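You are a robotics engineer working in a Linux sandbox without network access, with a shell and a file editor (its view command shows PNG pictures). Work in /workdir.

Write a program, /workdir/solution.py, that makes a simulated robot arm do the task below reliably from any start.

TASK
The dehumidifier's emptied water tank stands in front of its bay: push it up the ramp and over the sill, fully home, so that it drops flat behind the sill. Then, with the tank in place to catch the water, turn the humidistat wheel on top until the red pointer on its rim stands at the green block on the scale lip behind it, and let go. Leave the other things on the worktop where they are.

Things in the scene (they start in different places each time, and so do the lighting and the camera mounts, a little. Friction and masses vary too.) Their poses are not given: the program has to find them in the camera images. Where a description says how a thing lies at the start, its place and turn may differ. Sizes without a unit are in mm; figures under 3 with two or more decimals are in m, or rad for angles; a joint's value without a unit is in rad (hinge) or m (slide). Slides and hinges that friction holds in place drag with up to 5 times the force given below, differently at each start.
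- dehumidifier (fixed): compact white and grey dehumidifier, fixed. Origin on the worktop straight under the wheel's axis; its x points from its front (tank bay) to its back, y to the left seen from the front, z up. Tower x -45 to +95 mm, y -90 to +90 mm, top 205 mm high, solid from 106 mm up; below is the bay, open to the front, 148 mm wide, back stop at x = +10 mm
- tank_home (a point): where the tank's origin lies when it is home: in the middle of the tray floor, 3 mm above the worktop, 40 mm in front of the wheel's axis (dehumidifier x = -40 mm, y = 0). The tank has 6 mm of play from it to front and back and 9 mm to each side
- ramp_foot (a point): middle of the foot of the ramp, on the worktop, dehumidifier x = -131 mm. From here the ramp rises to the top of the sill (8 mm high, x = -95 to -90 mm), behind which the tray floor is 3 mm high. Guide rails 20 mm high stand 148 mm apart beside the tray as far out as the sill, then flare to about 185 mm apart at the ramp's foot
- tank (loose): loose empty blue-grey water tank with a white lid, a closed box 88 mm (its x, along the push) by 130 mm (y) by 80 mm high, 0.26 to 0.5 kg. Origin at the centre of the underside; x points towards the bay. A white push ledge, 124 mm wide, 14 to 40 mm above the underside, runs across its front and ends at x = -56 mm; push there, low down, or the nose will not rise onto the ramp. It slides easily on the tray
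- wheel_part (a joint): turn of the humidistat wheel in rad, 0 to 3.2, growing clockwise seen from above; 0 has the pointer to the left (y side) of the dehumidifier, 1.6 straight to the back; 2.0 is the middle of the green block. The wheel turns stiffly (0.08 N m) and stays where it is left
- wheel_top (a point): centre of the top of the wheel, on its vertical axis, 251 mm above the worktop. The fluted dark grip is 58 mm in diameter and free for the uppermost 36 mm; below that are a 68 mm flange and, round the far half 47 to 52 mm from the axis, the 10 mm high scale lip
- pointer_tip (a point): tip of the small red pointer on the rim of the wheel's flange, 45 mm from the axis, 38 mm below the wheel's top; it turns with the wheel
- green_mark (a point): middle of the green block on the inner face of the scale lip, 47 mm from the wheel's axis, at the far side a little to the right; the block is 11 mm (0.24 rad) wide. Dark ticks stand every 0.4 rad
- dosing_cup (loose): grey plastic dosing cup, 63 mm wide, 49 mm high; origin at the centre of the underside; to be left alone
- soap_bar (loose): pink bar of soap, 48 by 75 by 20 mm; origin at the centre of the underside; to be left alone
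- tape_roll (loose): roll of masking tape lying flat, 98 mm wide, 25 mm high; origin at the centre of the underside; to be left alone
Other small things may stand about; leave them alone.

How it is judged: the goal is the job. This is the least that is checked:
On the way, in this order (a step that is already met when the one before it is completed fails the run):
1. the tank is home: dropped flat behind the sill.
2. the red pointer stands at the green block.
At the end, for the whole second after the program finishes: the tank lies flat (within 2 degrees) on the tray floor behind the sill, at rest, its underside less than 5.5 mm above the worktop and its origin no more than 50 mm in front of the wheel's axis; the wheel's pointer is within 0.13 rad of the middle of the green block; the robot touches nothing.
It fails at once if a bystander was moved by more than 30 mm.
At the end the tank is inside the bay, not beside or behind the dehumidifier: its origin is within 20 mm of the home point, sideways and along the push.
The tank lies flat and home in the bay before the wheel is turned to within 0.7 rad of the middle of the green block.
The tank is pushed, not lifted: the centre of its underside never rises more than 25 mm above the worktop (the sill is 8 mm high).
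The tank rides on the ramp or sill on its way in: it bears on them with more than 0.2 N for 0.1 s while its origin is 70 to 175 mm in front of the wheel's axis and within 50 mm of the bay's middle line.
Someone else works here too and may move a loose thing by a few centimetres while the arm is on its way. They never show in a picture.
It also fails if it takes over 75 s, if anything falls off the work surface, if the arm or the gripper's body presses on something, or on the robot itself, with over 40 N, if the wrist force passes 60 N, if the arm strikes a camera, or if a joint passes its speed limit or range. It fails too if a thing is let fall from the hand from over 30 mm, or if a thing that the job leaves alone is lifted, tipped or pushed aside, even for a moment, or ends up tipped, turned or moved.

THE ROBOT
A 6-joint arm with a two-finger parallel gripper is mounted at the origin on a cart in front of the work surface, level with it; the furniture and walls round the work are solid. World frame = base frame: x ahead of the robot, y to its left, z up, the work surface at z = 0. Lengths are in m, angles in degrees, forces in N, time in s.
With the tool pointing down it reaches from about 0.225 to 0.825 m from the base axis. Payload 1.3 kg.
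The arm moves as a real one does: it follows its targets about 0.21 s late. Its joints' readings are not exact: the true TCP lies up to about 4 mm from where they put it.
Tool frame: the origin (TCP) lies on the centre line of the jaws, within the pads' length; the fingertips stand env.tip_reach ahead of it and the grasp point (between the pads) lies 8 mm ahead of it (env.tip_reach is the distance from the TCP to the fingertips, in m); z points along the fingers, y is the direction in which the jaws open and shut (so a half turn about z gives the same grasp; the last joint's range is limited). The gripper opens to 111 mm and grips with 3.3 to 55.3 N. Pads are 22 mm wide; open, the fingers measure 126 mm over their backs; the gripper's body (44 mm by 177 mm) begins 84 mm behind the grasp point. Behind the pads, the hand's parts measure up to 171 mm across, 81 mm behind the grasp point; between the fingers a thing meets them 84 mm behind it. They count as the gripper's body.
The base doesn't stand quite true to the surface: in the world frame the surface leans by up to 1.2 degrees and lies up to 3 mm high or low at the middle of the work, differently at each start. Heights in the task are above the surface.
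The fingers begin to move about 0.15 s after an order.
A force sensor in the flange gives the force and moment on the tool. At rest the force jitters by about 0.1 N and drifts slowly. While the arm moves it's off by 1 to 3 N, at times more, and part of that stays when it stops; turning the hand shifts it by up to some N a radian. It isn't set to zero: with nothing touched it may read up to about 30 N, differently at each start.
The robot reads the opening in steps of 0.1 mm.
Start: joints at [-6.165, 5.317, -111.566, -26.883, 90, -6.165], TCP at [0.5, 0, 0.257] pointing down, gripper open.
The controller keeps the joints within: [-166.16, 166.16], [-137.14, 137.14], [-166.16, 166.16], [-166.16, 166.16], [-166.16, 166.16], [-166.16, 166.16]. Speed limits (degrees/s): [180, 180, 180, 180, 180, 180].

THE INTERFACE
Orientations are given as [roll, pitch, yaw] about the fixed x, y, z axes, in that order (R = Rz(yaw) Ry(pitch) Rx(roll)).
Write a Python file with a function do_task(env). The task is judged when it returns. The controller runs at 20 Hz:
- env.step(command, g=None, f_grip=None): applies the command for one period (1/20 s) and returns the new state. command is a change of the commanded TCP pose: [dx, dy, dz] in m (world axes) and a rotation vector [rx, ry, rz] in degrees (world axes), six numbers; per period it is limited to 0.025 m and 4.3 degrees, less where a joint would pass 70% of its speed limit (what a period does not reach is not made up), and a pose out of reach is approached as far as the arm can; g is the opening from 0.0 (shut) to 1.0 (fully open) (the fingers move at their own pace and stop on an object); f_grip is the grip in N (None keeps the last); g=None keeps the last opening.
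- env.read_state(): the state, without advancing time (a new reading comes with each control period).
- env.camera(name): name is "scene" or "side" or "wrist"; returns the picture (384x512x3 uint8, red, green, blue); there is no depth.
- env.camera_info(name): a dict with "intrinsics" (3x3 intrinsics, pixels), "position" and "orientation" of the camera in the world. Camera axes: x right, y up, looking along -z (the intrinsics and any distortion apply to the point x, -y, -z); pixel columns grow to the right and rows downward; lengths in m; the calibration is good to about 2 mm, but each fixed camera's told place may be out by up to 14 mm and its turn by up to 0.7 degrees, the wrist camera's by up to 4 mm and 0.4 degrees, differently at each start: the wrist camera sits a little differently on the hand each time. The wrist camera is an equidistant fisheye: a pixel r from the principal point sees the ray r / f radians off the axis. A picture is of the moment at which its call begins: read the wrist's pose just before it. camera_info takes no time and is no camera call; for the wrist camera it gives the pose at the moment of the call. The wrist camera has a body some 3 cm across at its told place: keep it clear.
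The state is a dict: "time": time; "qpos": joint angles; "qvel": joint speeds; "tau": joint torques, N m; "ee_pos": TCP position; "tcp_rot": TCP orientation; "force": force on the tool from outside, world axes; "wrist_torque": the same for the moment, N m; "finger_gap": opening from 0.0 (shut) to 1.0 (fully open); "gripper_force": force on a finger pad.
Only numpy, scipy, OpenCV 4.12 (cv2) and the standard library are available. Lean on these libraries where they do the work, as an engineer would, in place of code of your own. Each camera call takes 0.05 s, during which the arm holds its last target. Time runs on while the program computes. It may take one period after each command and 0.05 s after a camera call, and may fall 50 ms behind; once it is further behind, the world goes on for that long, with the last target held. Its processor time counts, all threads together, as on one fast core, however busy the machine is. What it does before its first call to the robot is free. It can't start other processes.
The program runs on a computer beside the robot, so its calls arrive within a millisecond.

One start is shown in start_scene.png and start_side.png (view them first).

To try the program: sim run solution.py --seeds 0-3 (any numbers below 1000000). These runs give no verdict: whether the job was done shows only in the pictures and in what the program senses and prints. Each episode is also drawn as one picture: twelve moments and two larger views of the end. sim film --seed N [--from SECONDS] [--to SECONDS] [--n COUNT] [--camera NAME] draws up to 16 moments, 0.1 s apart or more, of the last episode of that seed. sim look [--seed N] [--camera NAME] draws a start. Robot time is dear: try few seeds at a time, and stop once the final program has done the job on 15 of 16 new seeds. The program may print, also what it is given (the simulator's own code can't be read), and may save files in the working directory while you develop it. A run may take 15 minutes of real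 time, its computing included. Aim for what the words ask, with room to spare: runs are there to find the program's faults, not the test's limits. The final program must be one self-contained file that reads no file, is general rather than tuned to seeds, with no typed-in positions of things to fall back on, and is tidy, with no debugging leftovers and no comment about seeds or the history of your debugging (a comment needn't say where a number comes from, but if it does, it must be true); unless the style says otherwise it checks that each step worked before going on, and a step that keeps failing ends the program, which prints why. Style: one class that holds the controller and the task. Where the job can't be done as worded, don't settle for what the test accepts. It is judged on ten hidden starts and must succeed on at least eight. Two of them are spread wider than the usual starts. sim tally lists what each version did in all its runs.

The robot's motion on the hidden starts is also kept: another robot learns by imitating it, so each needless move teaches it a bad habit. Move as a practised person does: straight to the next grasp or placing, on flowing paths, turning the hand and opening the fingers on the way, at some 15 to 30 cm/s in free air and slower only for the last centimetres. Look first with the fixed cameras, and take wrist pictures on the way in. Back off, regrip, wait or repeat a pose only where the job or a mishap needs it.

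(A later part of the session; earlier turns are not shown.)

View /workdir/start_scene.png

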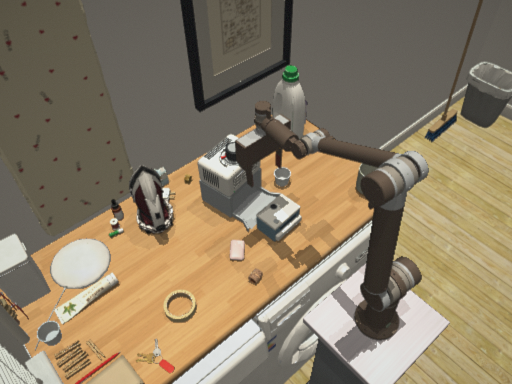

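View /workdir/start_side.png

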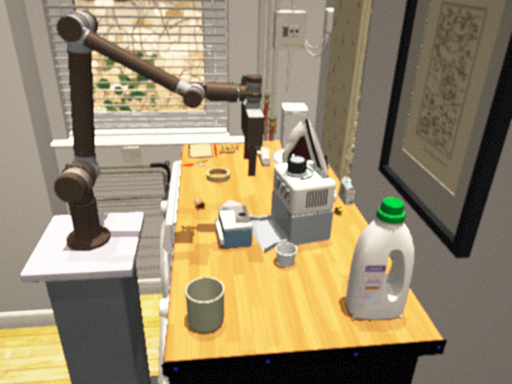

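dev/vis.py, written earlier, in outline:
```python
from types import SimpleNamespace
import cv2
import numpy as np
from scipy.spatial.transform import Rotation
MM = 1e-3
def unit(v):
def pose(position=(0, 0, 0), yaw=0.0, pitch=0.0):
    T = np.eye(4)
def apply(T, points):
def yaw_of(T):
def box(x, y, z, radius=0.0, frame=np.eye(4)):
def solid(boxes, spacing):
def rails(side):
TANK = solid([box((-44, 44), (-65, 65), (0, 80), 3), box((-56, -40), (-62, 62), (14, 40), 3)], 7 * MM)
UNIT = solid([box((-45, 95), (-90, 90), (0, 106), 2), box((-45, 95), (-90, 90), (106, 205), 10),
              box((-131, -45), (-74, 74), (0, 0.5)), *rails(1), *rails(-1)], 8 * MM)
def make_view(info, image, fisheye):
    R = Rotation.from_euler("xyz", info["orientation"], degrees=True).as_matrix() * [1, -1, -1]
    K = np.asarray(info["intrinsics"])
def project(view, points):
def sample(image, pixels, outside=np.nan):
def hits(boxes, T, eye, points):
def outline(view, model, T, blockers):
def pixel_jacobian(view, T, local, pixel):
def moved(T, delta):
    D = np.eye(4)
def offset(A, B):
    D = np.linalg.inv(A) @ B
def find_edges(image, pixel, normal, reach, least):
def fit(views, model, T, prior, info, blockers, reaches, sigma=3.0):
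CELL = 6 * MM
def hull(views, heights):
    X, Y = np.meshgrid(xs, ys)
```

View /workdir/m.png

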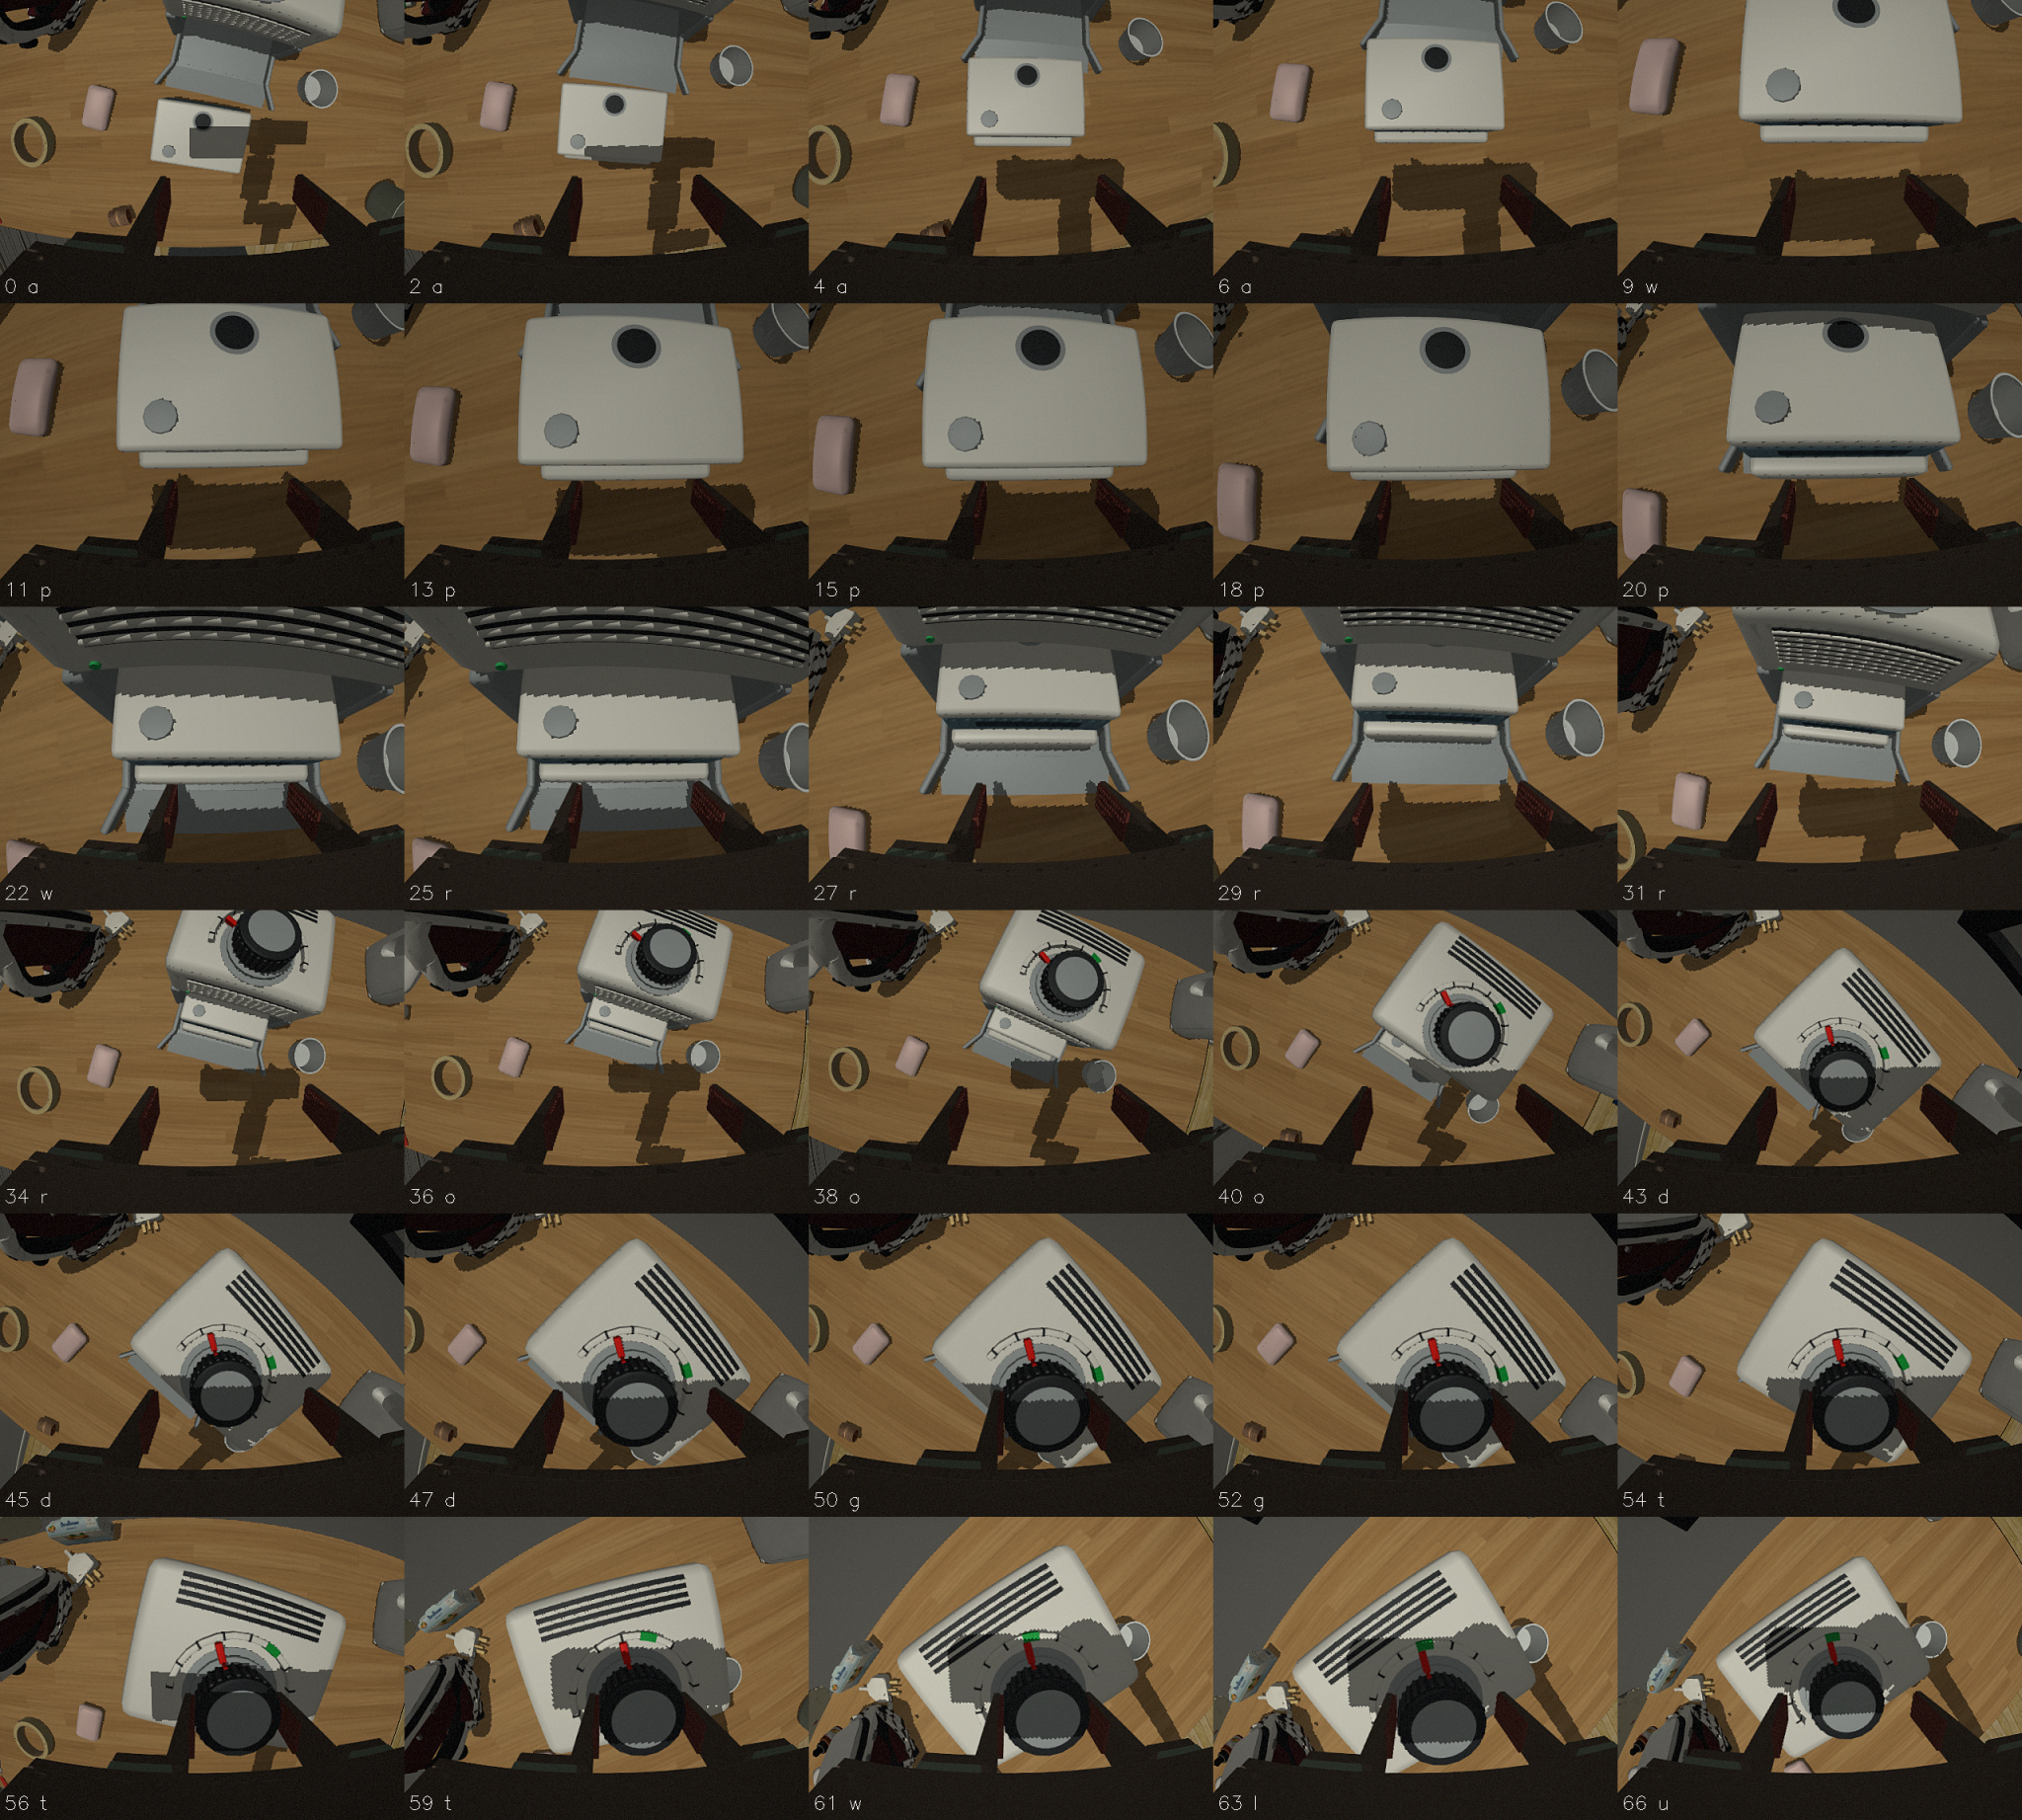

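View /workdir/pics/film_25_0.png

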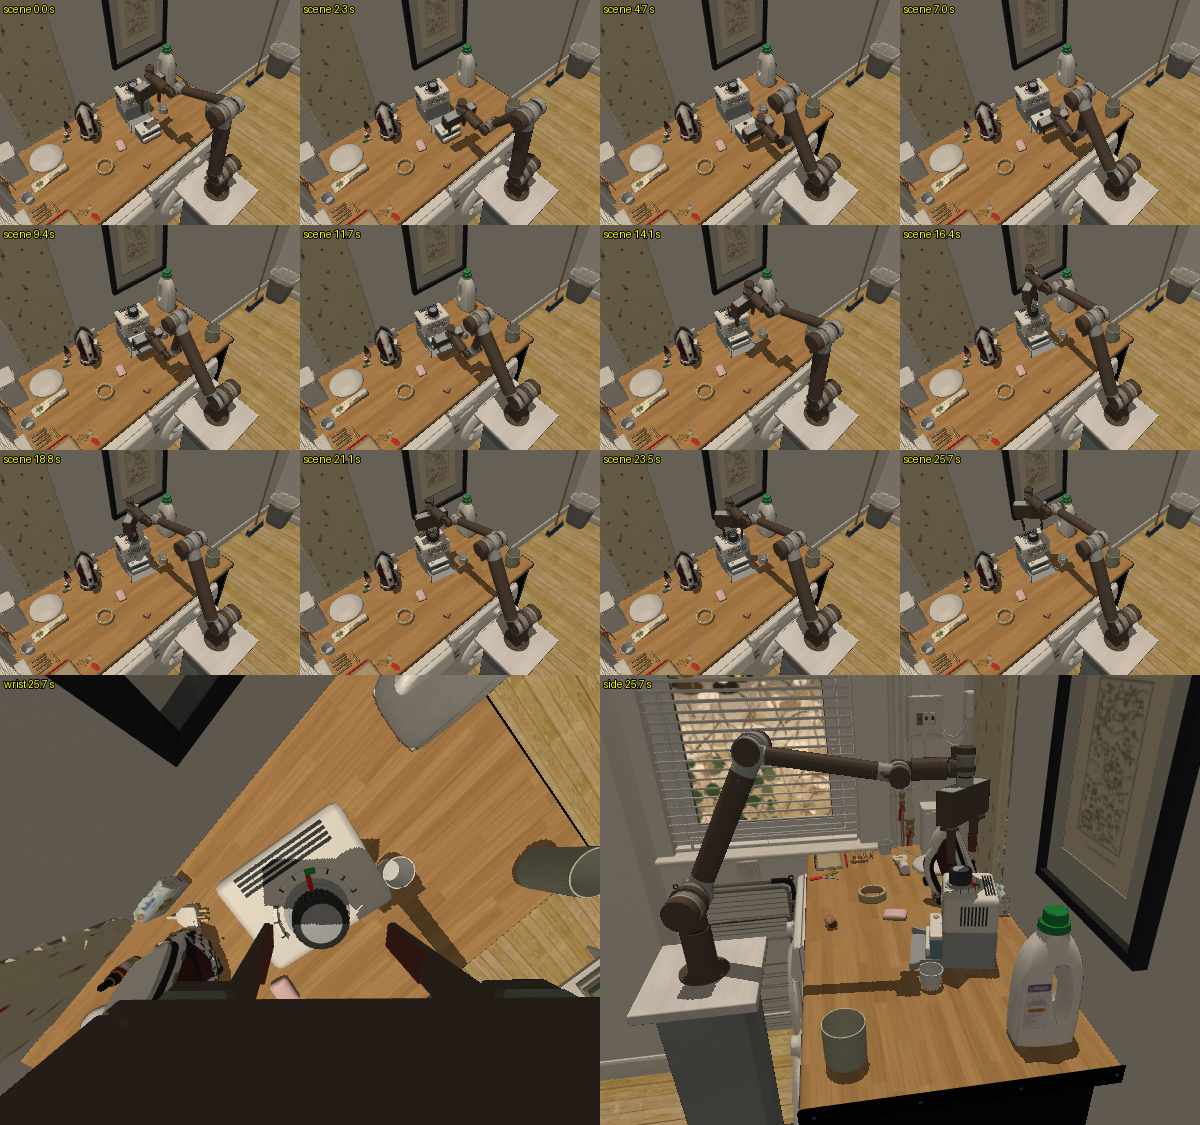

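```bash
cd /workdir; cat > dev/t2.py <<'E'
import sys,pickle,time; sys.path.insert(0,'dev')
from vis import *
np.set_printoptions(suppress=True,linewidth=200,precision=1)
d,U,T,log,pics=pickle.load(open('data/exp.pkl','rb'))
P=np.diag(1/np.array([.01,.01,.01,.012,.012,.1])**2)
f=lambda o:np.r_[o[:3]*1e3,np.degrees(o[3:])]
def ortho(v,F,xr,yr,z,s=.00025):
    x,y=np.meshgrid(np.arange(xr[1],xr[0],-s),np.arange(yr[1],yr[0],-s),indexing='ij')
    im=np.clip(sample(v.rgb,project(v,apply(F,np.dstack([x,y,0*x+z]))),0)*1.5,0,255).astype(np.uint8)[...,::-1].copy()
    for a in np.arange(-.2,.2,.01):
        c=(0,255,255) if abs(a)<1e-6 else (255,120,0)
        for b in np.arange(-.2,.2,.01): cv2.circle(im,(int(round((yr[1]-b)/s)),int(round((xr[1]-a)/s))),1,(0,255,255) if round(a*100)%5==0 and round(b*100)%5==0 else (255,0,0),-1)
    return cv2.copyMakeBorder(im,0,640-im.shape[0],0,900-im.shape[1],0)
out=[]
for i,(tag,s,info,im) in enumerate(pics):
    v=make_view(info,im,True)
    if i<10:
        T2,H,n,m=fit([v],TANK,T,T,P,[(UNIT.boxes,U)],(14,8,4,3))
        print(i,'T',f(offset(T,T2)),n,m)
    if i<7 or i>21:
        U2,H,n,m=fit([v],UNIT,U,U,P,[(TANK.boxes,T if i<20 else U@pose((-.034,0,.003)))],(8,4,3))
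        print(i,tag,'U',f(offset(U,U2)),f(offset(U@pose((0,0,.24)),U2@pose((0,0,.24))))[:3],n,m)
    if i==6: out.append(ortho(v,T2,(-.07,.06),(-.09,.09),.08))
    if i==1: out.append(ortho(v,U2,(-.15,-.03),(-.11,.11),.0));out.append(ortho(v,U2,(-.15,-.03),(-.11,.11),.02))
    if i==42: out.append(ortho(v,U2,(-.06,.06),(-.1,.1),.251));out.append(ortho(v,U2,(-.06,.099),(-.1,.1),.214))
    if i==66: out.append(ortho(v,U2,(-.06,.099),(-.1,.1),.214))
cv2.imwrite('m.png',np.vstack([np.hstack(out[i:i+2]) for i in (0,2,4)]))
# lag
t=np.array([l[3]['time'] for l in log]);q=np.array([l[1] for l in log]);p=np.array([l[3]['ee_pos'] for l in log])
tt=np.arange(t[0],t[-1],.05)+1e-6
Q=q[np.searchsorted(t,tt+.01)-1]
sel=[i for i in range(30,len(t)) if log[i][0] in 'aod' or 205<i<245]
k=np.round((t-t[0])/.05).astype(int)
A=np.concatenate([np.c_[np.array([Q[k[i]-np.arange(9),a] for i in sel])] for a in range(3)]);b=np.concatenate([p[sel,a]-o for a,o in enumerate((.002,-.0036,.002))])
from scipy.optimize import nnls
w,r=nnls(A,b);print(np.round(w*100),r/np.sqrt(len(b))*1e3)
s=pics[0]
R=Rotation.from_euler('xyz',s[1]['tcp_rot'],degrees=True);print(R.inv().apply(s[2]['position']-s[1]['ee_pos'])*1e3)
E
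python3 dev/t2.py
```

View /workdir/m.png

```text
0 T [ 0.2  0.1  1.2 -0.   0.   0. ] 92 92
0 a U [ 0.2  0.6  2.3  0.1  0.1 -0.7] [0.7 0.4 2.3] 72 92
1 T [ 1.1  0.1  1.9  0.  -0.3 -0. ] 92 92
1 a U [-0.2  1.3  7.2  0.1  0.1 -0.8] [0.2 0.7 7.2] 78 86
2 T [ 0.3  0.1  0.8  0.  -0.  -0.2] 47 62
2 a U [-1.3  2.7  8.2  0.1  0.  -0.3] [-1.2  2.4  8.2] 51 69
3 T [-0.1  0.1  0.2  0.  -0.  -0.2] 41 43
3 a U [-0.7  2.4  7.3  0.   0.1 -0.6] [-0.4  2.3  7.3] 38 48
4 T [ 0.   0.2 -0.1  0.   0.  -0.2] 49 52
4 a U [-1.4  3.   7.5 -0.   0.1 -0.4] [-1.1  3.1  7.5] 30 41
5 T [ 0.1  0.1 -0.1  0.   0.1 -0.2] 54 58
5 a U [-1.7  3.1  7.3 -0.   0.1 -0.4] [-1.4  3.2  7.3] 27 34
6 T [-0.  -0.2 -0.3  0.   0.1 -0.2] 54 56
6 a U [-2.   2.6  6.8 -0.   0.1 -0.6] [-1.7  2.6  6.8] 21 25
7 T [-0.2 -0.6 -0.3  0.   0.1 -0.2] 50 54
8 T [-0.4 -1.  -0.3  0.   0.2 -0.2] 48 53
9 T [-0.4 -1.  -0.2  0.   0.2 -0.2] 45 52
22 w U [-0.5  1.1  5.3  0.2  0.3 -0.6] [0.6 0.3 5.3] 48 69
23 w U [-0.5  1.1  5.5  0.2  0.2 -0.6] [0.5 0.2 5.5] 48 69
24 r U [-0.5  1.1  5.3  0.2  0.3 -0.6] [0.6 0.3 5.3] 48 69
25 r U [-0.5  1.1  5.6  0.2  0.2 -0.6] [0.5 0.4 5.6] 49 69
26 r U [-0.8  0.9  5.8  0.2  0.4 -0.7] [ 0.7 -0.1  5.8] 57 75
27 r U [-1.1  0.8  5.9  0.3  0.4 -0.8] [ 0.7 -0.6  5.8] 55 77
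28 r U [-1.2  0.7  5.8  0.2  0.4 -0.9] [ 0.5 -0.3  5.8] 52 76
29 r U [-1.   0.7  6.   0.3  0.4 -0.9] [ 0.7 -0.6  6. ] 52 79
30 r U [-0.9  0.7  6.4  0.4  0.4 -0.9] [ 0.9 -0.7  6.4] 61 84
31 r U [-0.5  1.   6.7  0.4  0.4 -0.8] [ 1.2 -0.7  6.7] 77 93
32 r U [-0.8  0.4 -0.5  0.3  0.3  0.1] [ 0.5 -1.1 -0.5] 80 102
33 r U [-0.5  0.5 -0.5  0.3  0.3  0. ] [ 0.6 -0.7 -0.5] 88 110
34 r U [-0.4  0.5 -0.6  0.2  0.3 -0. ] [ 0.8 -0.4 -0.6] 92 114
35 r U [-0.2  0.6 -1.   0.2  0.3 -0.1] [ 0.8 -0.3 -1. ] 97 119
36 o U [-0.3  0.5 -1.3  0.2  0.3 -0.1] [ 0.8 -0.2 -1.3] 100 123
37 o U [-0.4  0.2 -1.5  0.1  0.3 -0.1] [ 0.7 -0.2 -1.5] 107 131
38 o U [-0.4 -0.3 -1.3  0.   0.2 -0.2] [ 0.6 -0.5 -1.3] 109 138
39 o U [-1.   0.4 -0.3  0.2  0.2 -0.9] [-0.  -0.5 -0.3] 105 144
40 o U [-0.9 -1.  -0.6  0.   0.2 -0.4] [-0.3 -1.  -0.6] 77 105
41 o U [-0.8 -1.3 -0.5 -0.   0.2 -0.4] [-0.1 -1.3 -0.5] 79 103
42 o U [-0.6 -1.7 -0.6 -0.1  0.2 -0.3] [ 0.4 -1.5 -0.6] 78 99
43 d U [-0.5 -1.7 -0.6 -0.   0.2 -0.3] [ 0.5 -1.6 -0.6] 77 97
44 d U [-0.5 -1.7 -0.6 -0.   0.3 -0.3] [ 0.5 -1.6 -0.6] 79 96
45 d U [-0.5 -1.7 -0.4  0.   0.2 -0.3] [ 0.4 -1.7 -0.4] 76 93
46 d U [-0.4 -1.7 -0.1  0.   0.1 -0.4] [ 0.2 -1.8 -0.1] 71 89
47 d U [-0.5 -1.7 -0.1  0.   0.2 -0.4] [ 0.2 -1.9 -0.1] 70 97
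48 w U [-0.5 -1.6  0.   0.1  0.2 -0.4] [ 0.1 -2.   0. ] 71 94
49 g U [-0.5 -1.7 -0.1  0.1  0.2 -0.4] [ 0.2 -2.  -0.1] 67 94
50 g U [-0.5 -1.7  0.2  0.1  0.1 -0.4] [ 0.  -2.   0.2] 69 96
51 g U [-0.5 -1.7  0.1  0.1  0.1 -0.4] [ 0.1 -2.   0.1] 70 96
52 g U [-0.5 -1.7  0.   0.1  0.1 -0.4] [ 0.1 -2.   0. ] 69 96
53 t U [-0.7 -1.4  0.1  0.1  0.2 -0.5] [-0.  -1.9  0.1] 67 92
54 t U [-0.1 -1.3 -0.7  0.  -0.  -0.5] [-0.3 -1.4 -0.7] 58 70
55 t U [-0.4 -0.6 -0.6  0.1 -0.  -0.4] [-0.7 -1.1 -0.6] 56 70
56 t U [-0.8 -0.  -0.4  0.1 -0.  -0.4] [-0.9 -0.6 -0.4] 57 70
57 t U [-1.1  0.5 -0.4  0.1  0.  -0.4] [-1.1 -0.  -0.4] 52 70
58 t U [-1.1  0.9 -0.7  0.1 -0.  -0.4] [-1.1  0.7 -0.7] 53 70
59 t U [-1.1  1.6 -0.9  0.  -0.  -0.4] [-1.1  1.4 -0.9] 52 70
60 t U [-0.9  2.4 -0.7  0.  -0.  -0.4] [-1.   2.3 -0.7] 51 70
61 w U [-0.7  3.3 -0.4  0.1 -0.1 -0.3] [-0.9  2.9 -0.4] 52 70
62 w U [-0.6  3.3 -0.3  0.1 -0.1 -0.3] [-0.9  2.9 -0.3] 52 70
63 l U [-0.8  3.3  0.1  0.1 -0.  -0.4] [-0.9  3.   0.1] 50 70
64 l U [-0.4  3.4 -0.2  0.1 -0.1 -0.3] [-0.9  2.9 -0.2] 52 70
65 u U [-0.7  3.3 -0.1  0.1 -0.  -0.3] [-0.9  3.  -0.1] 49 70
66 u U [-0.5  3.3 -0.5  0.1 -0.  -0.3] [-0.6  3.  -0.5] 55 70
[ 0.  7. 25. 14. 18.  0. 15.  1. 21.] 1.6039014736440567
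[  69.5  -23.9 -145.4]
```

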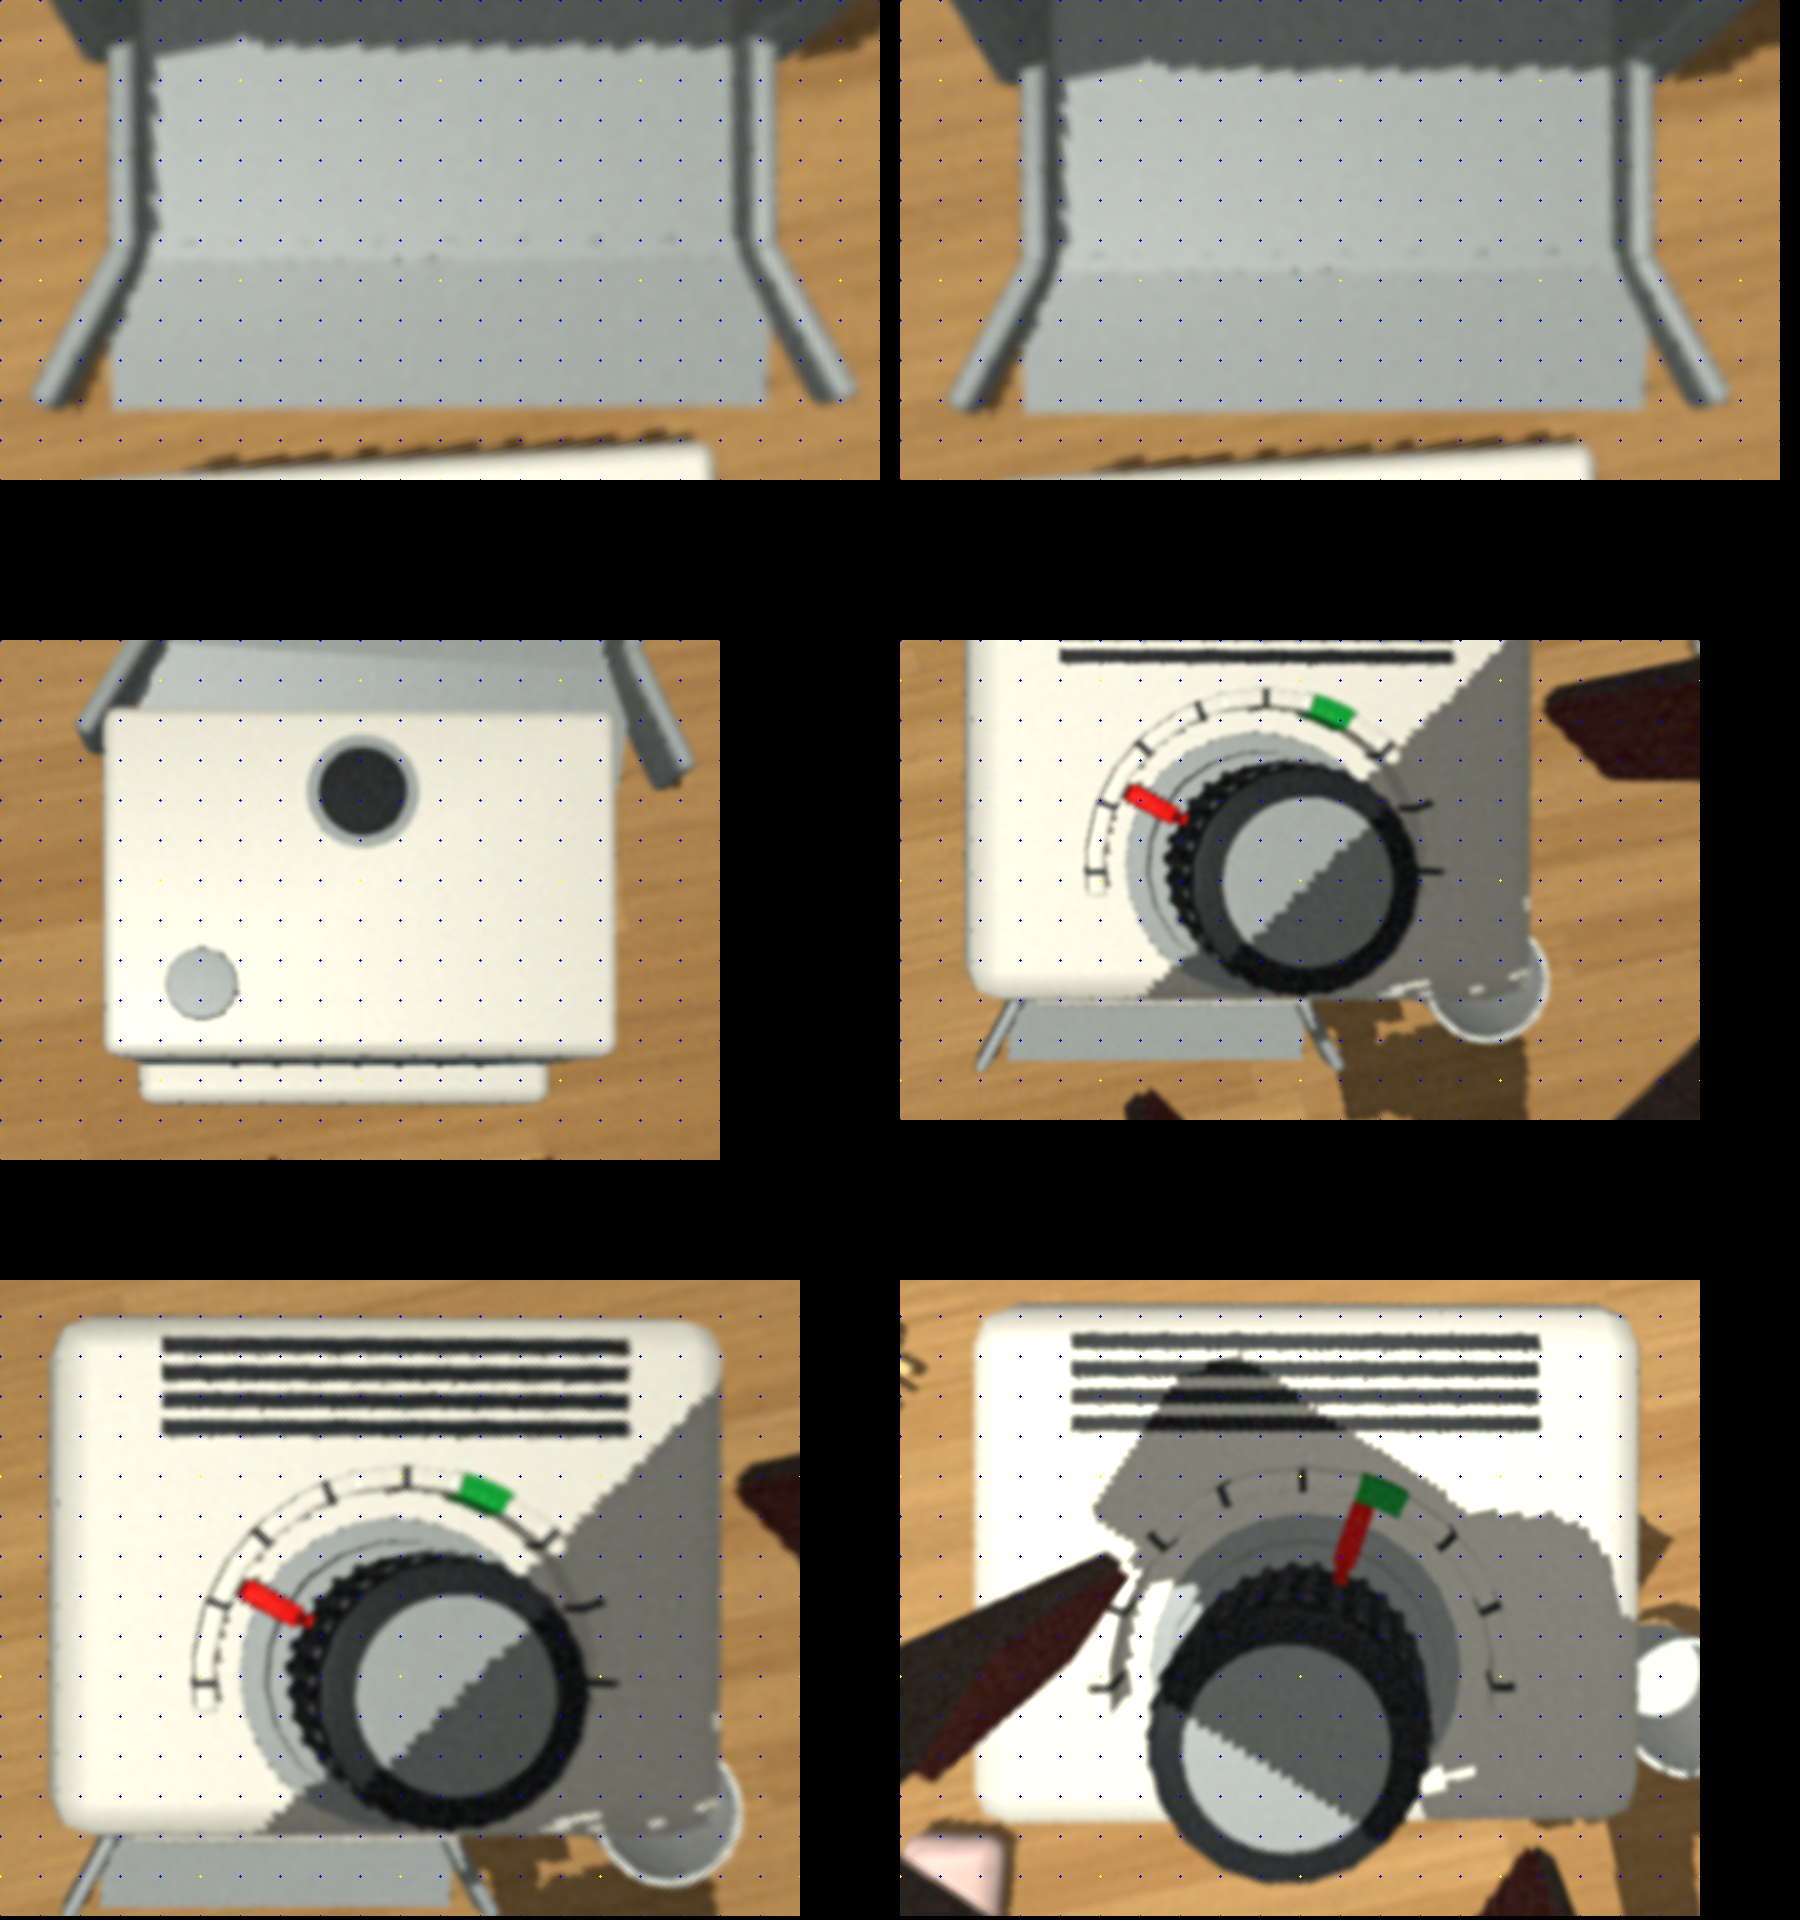

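```bash
cd /workdir; cat > dev/t3.py <<'E'
import sys,pickle,time; sys.path.insert(0,'dev')
from vis import *
from scipy.optimize import least_squares
np.set_printoptions(suppress=True,linewidth=200,precision=2)
def models(p):
    rt,ro,fx,fy,rw,rf,rl,tr,tx,ty,lx,ly,ux0,ux1,uy=p
    def rails(s):
        fl=pose((-.095,s*(74+ro)/2*MM,0),yaw=-s*np.arctan2(fy,36))
        return [box((-95,-45),sorted((s*74,s*ro)),(0,20),1.5),box((-fx,0),(-(ro-74)/2,(ro-74)/2),(0,20),1.5,fl)]
    U=solid([box((-45,95),(-90,90),(0,106),rl),box((ux0,ux1),(-uy,uy),(106,205),rt),box((rf,-95),(-rw,rw),(0,.5)),box((-95,-45),(-74,74),(0,.5)),*rails(1),*rails(-1)],.008)
    T=solid([box((-tx,tx),(-ty,ty),(0,80),tr),box((lx,-40),(-ly,ly),(14,40),3)],.007)
    return U,T
p=np.array([10,80,41,18.5,83,-131,2,3,44,65,-56,62,-45,95,90.])
names='rt,ro,fx,fy,rw,rf,rl,tr,tx,ty,lx,ly,ux0,ux1,uy'.split(',')
P=np.diag(1/np.array([.03,.03,.005,.012,.012,.3])**2)
S=[]
UNIT,TANK=models(p)
for k in range(24):
    d=pickle.load(open(f'data/start{k}.pkl','rb'))
    V=[make_view(*d[c],c=='wrist') for c in ('scene','side','wrist')]
    X,Y,L=hull(V,(0,.04,.075,.195))
    su,U=search(X,Y,L,UNIT,np.radians(np.arange(-24,25,6)))
    st,T=search(X,Y,L,TANK,yaw_of(U)+np.radians(np.arange(-18,19,6)),apply(U,[-.2,0,0]))
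    S.append([V[2:],V[2:],U,T])
d,U,T,log,pics=pickle.load(open('data/exp.pkl','rb'))
vs=[make_view(x[2],x[3],True) for x in pics]
S.append([[vs[i] for i in (0,1,2,3,22,27,30,33,36,38)],vs[:9],U,T])
def cost(p,first=False):
    UNIT,TANK=models(p); c=[];dz=[]
    for s in S:
        vu,vt,U,T=s
        bl=[(TANK.boxes,T),(TANK.boxes,U@pose((-.034,0,.003)))][:1+(len(vu)>1)]
        r=(14,8,4,3) if first else (3,)
        U2,*_=fit(vu,UNIT,U,U,P/10,bl,r,1.); T2,*_=fit(vt,TANK,T,T,P/10,[(UNIT.boxes,U)],r,1.)
        if first: s[2:]=U2,T2
        dz.append(offset(U2,T2)[2:5]*[1e3,57,57])
        for vv,M,A,B in((vu,UNIT,U2,bl),(vt,TANK,T2,[(UNIT.boxes,U)])):
            for v in vv:
                l,px,n=outline(v,M,A,B); e,ok=find_edges(v.warmth,px,n,3,.09); c.append(np.minimum(e[ok]**2,2))
    return np.concatenate(c).mean(),np.mean(dz,0),np.std(dz,0)
print(cost(p,True))
for it in range(2):
  for i in [0,1,2,3,4,5,6,7,8,10,11,12]:
    c=[]
    for dlt in(-1,0,1):
        q=p.copy();q[i]+=dlt;c.append(cost(q)[0])
    den=c[0]+c[2]-2*c[1]
    p[i]+=np.clip((c[0]-c[2])/2/max(den,1e-4),-1.5,1.5)
    p[6]=max(p[6],1)
  print(dict(zip(names,p.round(1).tolist())),cost(p,True))
E
python3 dev/t3.py
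```

```text
(np.float64(0.38287702876157415), array([-5.92, -0.21,  0.08]), array([3.25, 1.61, 1.24]))
{'rt': 11.5, 'ro': 81.5, 'fx': 39.5, 'fy': 20.0, 'rw': 84.1, 'rf': -132.5, 'rl': 2.9, 'tr': 4.5, 'tx': 44.0, 'ty': 65.0, 'lx': -57.5, 'ly': 61.8, 'ux0': -45.1, 'ux1': 95.0, 'uy': 90.0} (np.float64(0.195797225512808), array([ 1.42, -0.12,  0.37]), array([1.89, 1.58, 1.31]))
{'rt': 10.8, 'ro': 81.3, 'fx': 41.0, 'fy': 20.6, 'rw': 84.2, 'rf': -132.7, 'rl': 2.8, 'tr': 6.0, 'tx': 44.1, 'ty': 65.0, 'lx': -56.0, 'ly': 61.4, 'ux0': -44.9, 'ux1': 95.0, 'uy': 90.0} (np.float64(0.17608204697720276), array([ 3.94, -0.15,  0.54]), array([1.99, 1.63, 1.06]))
```

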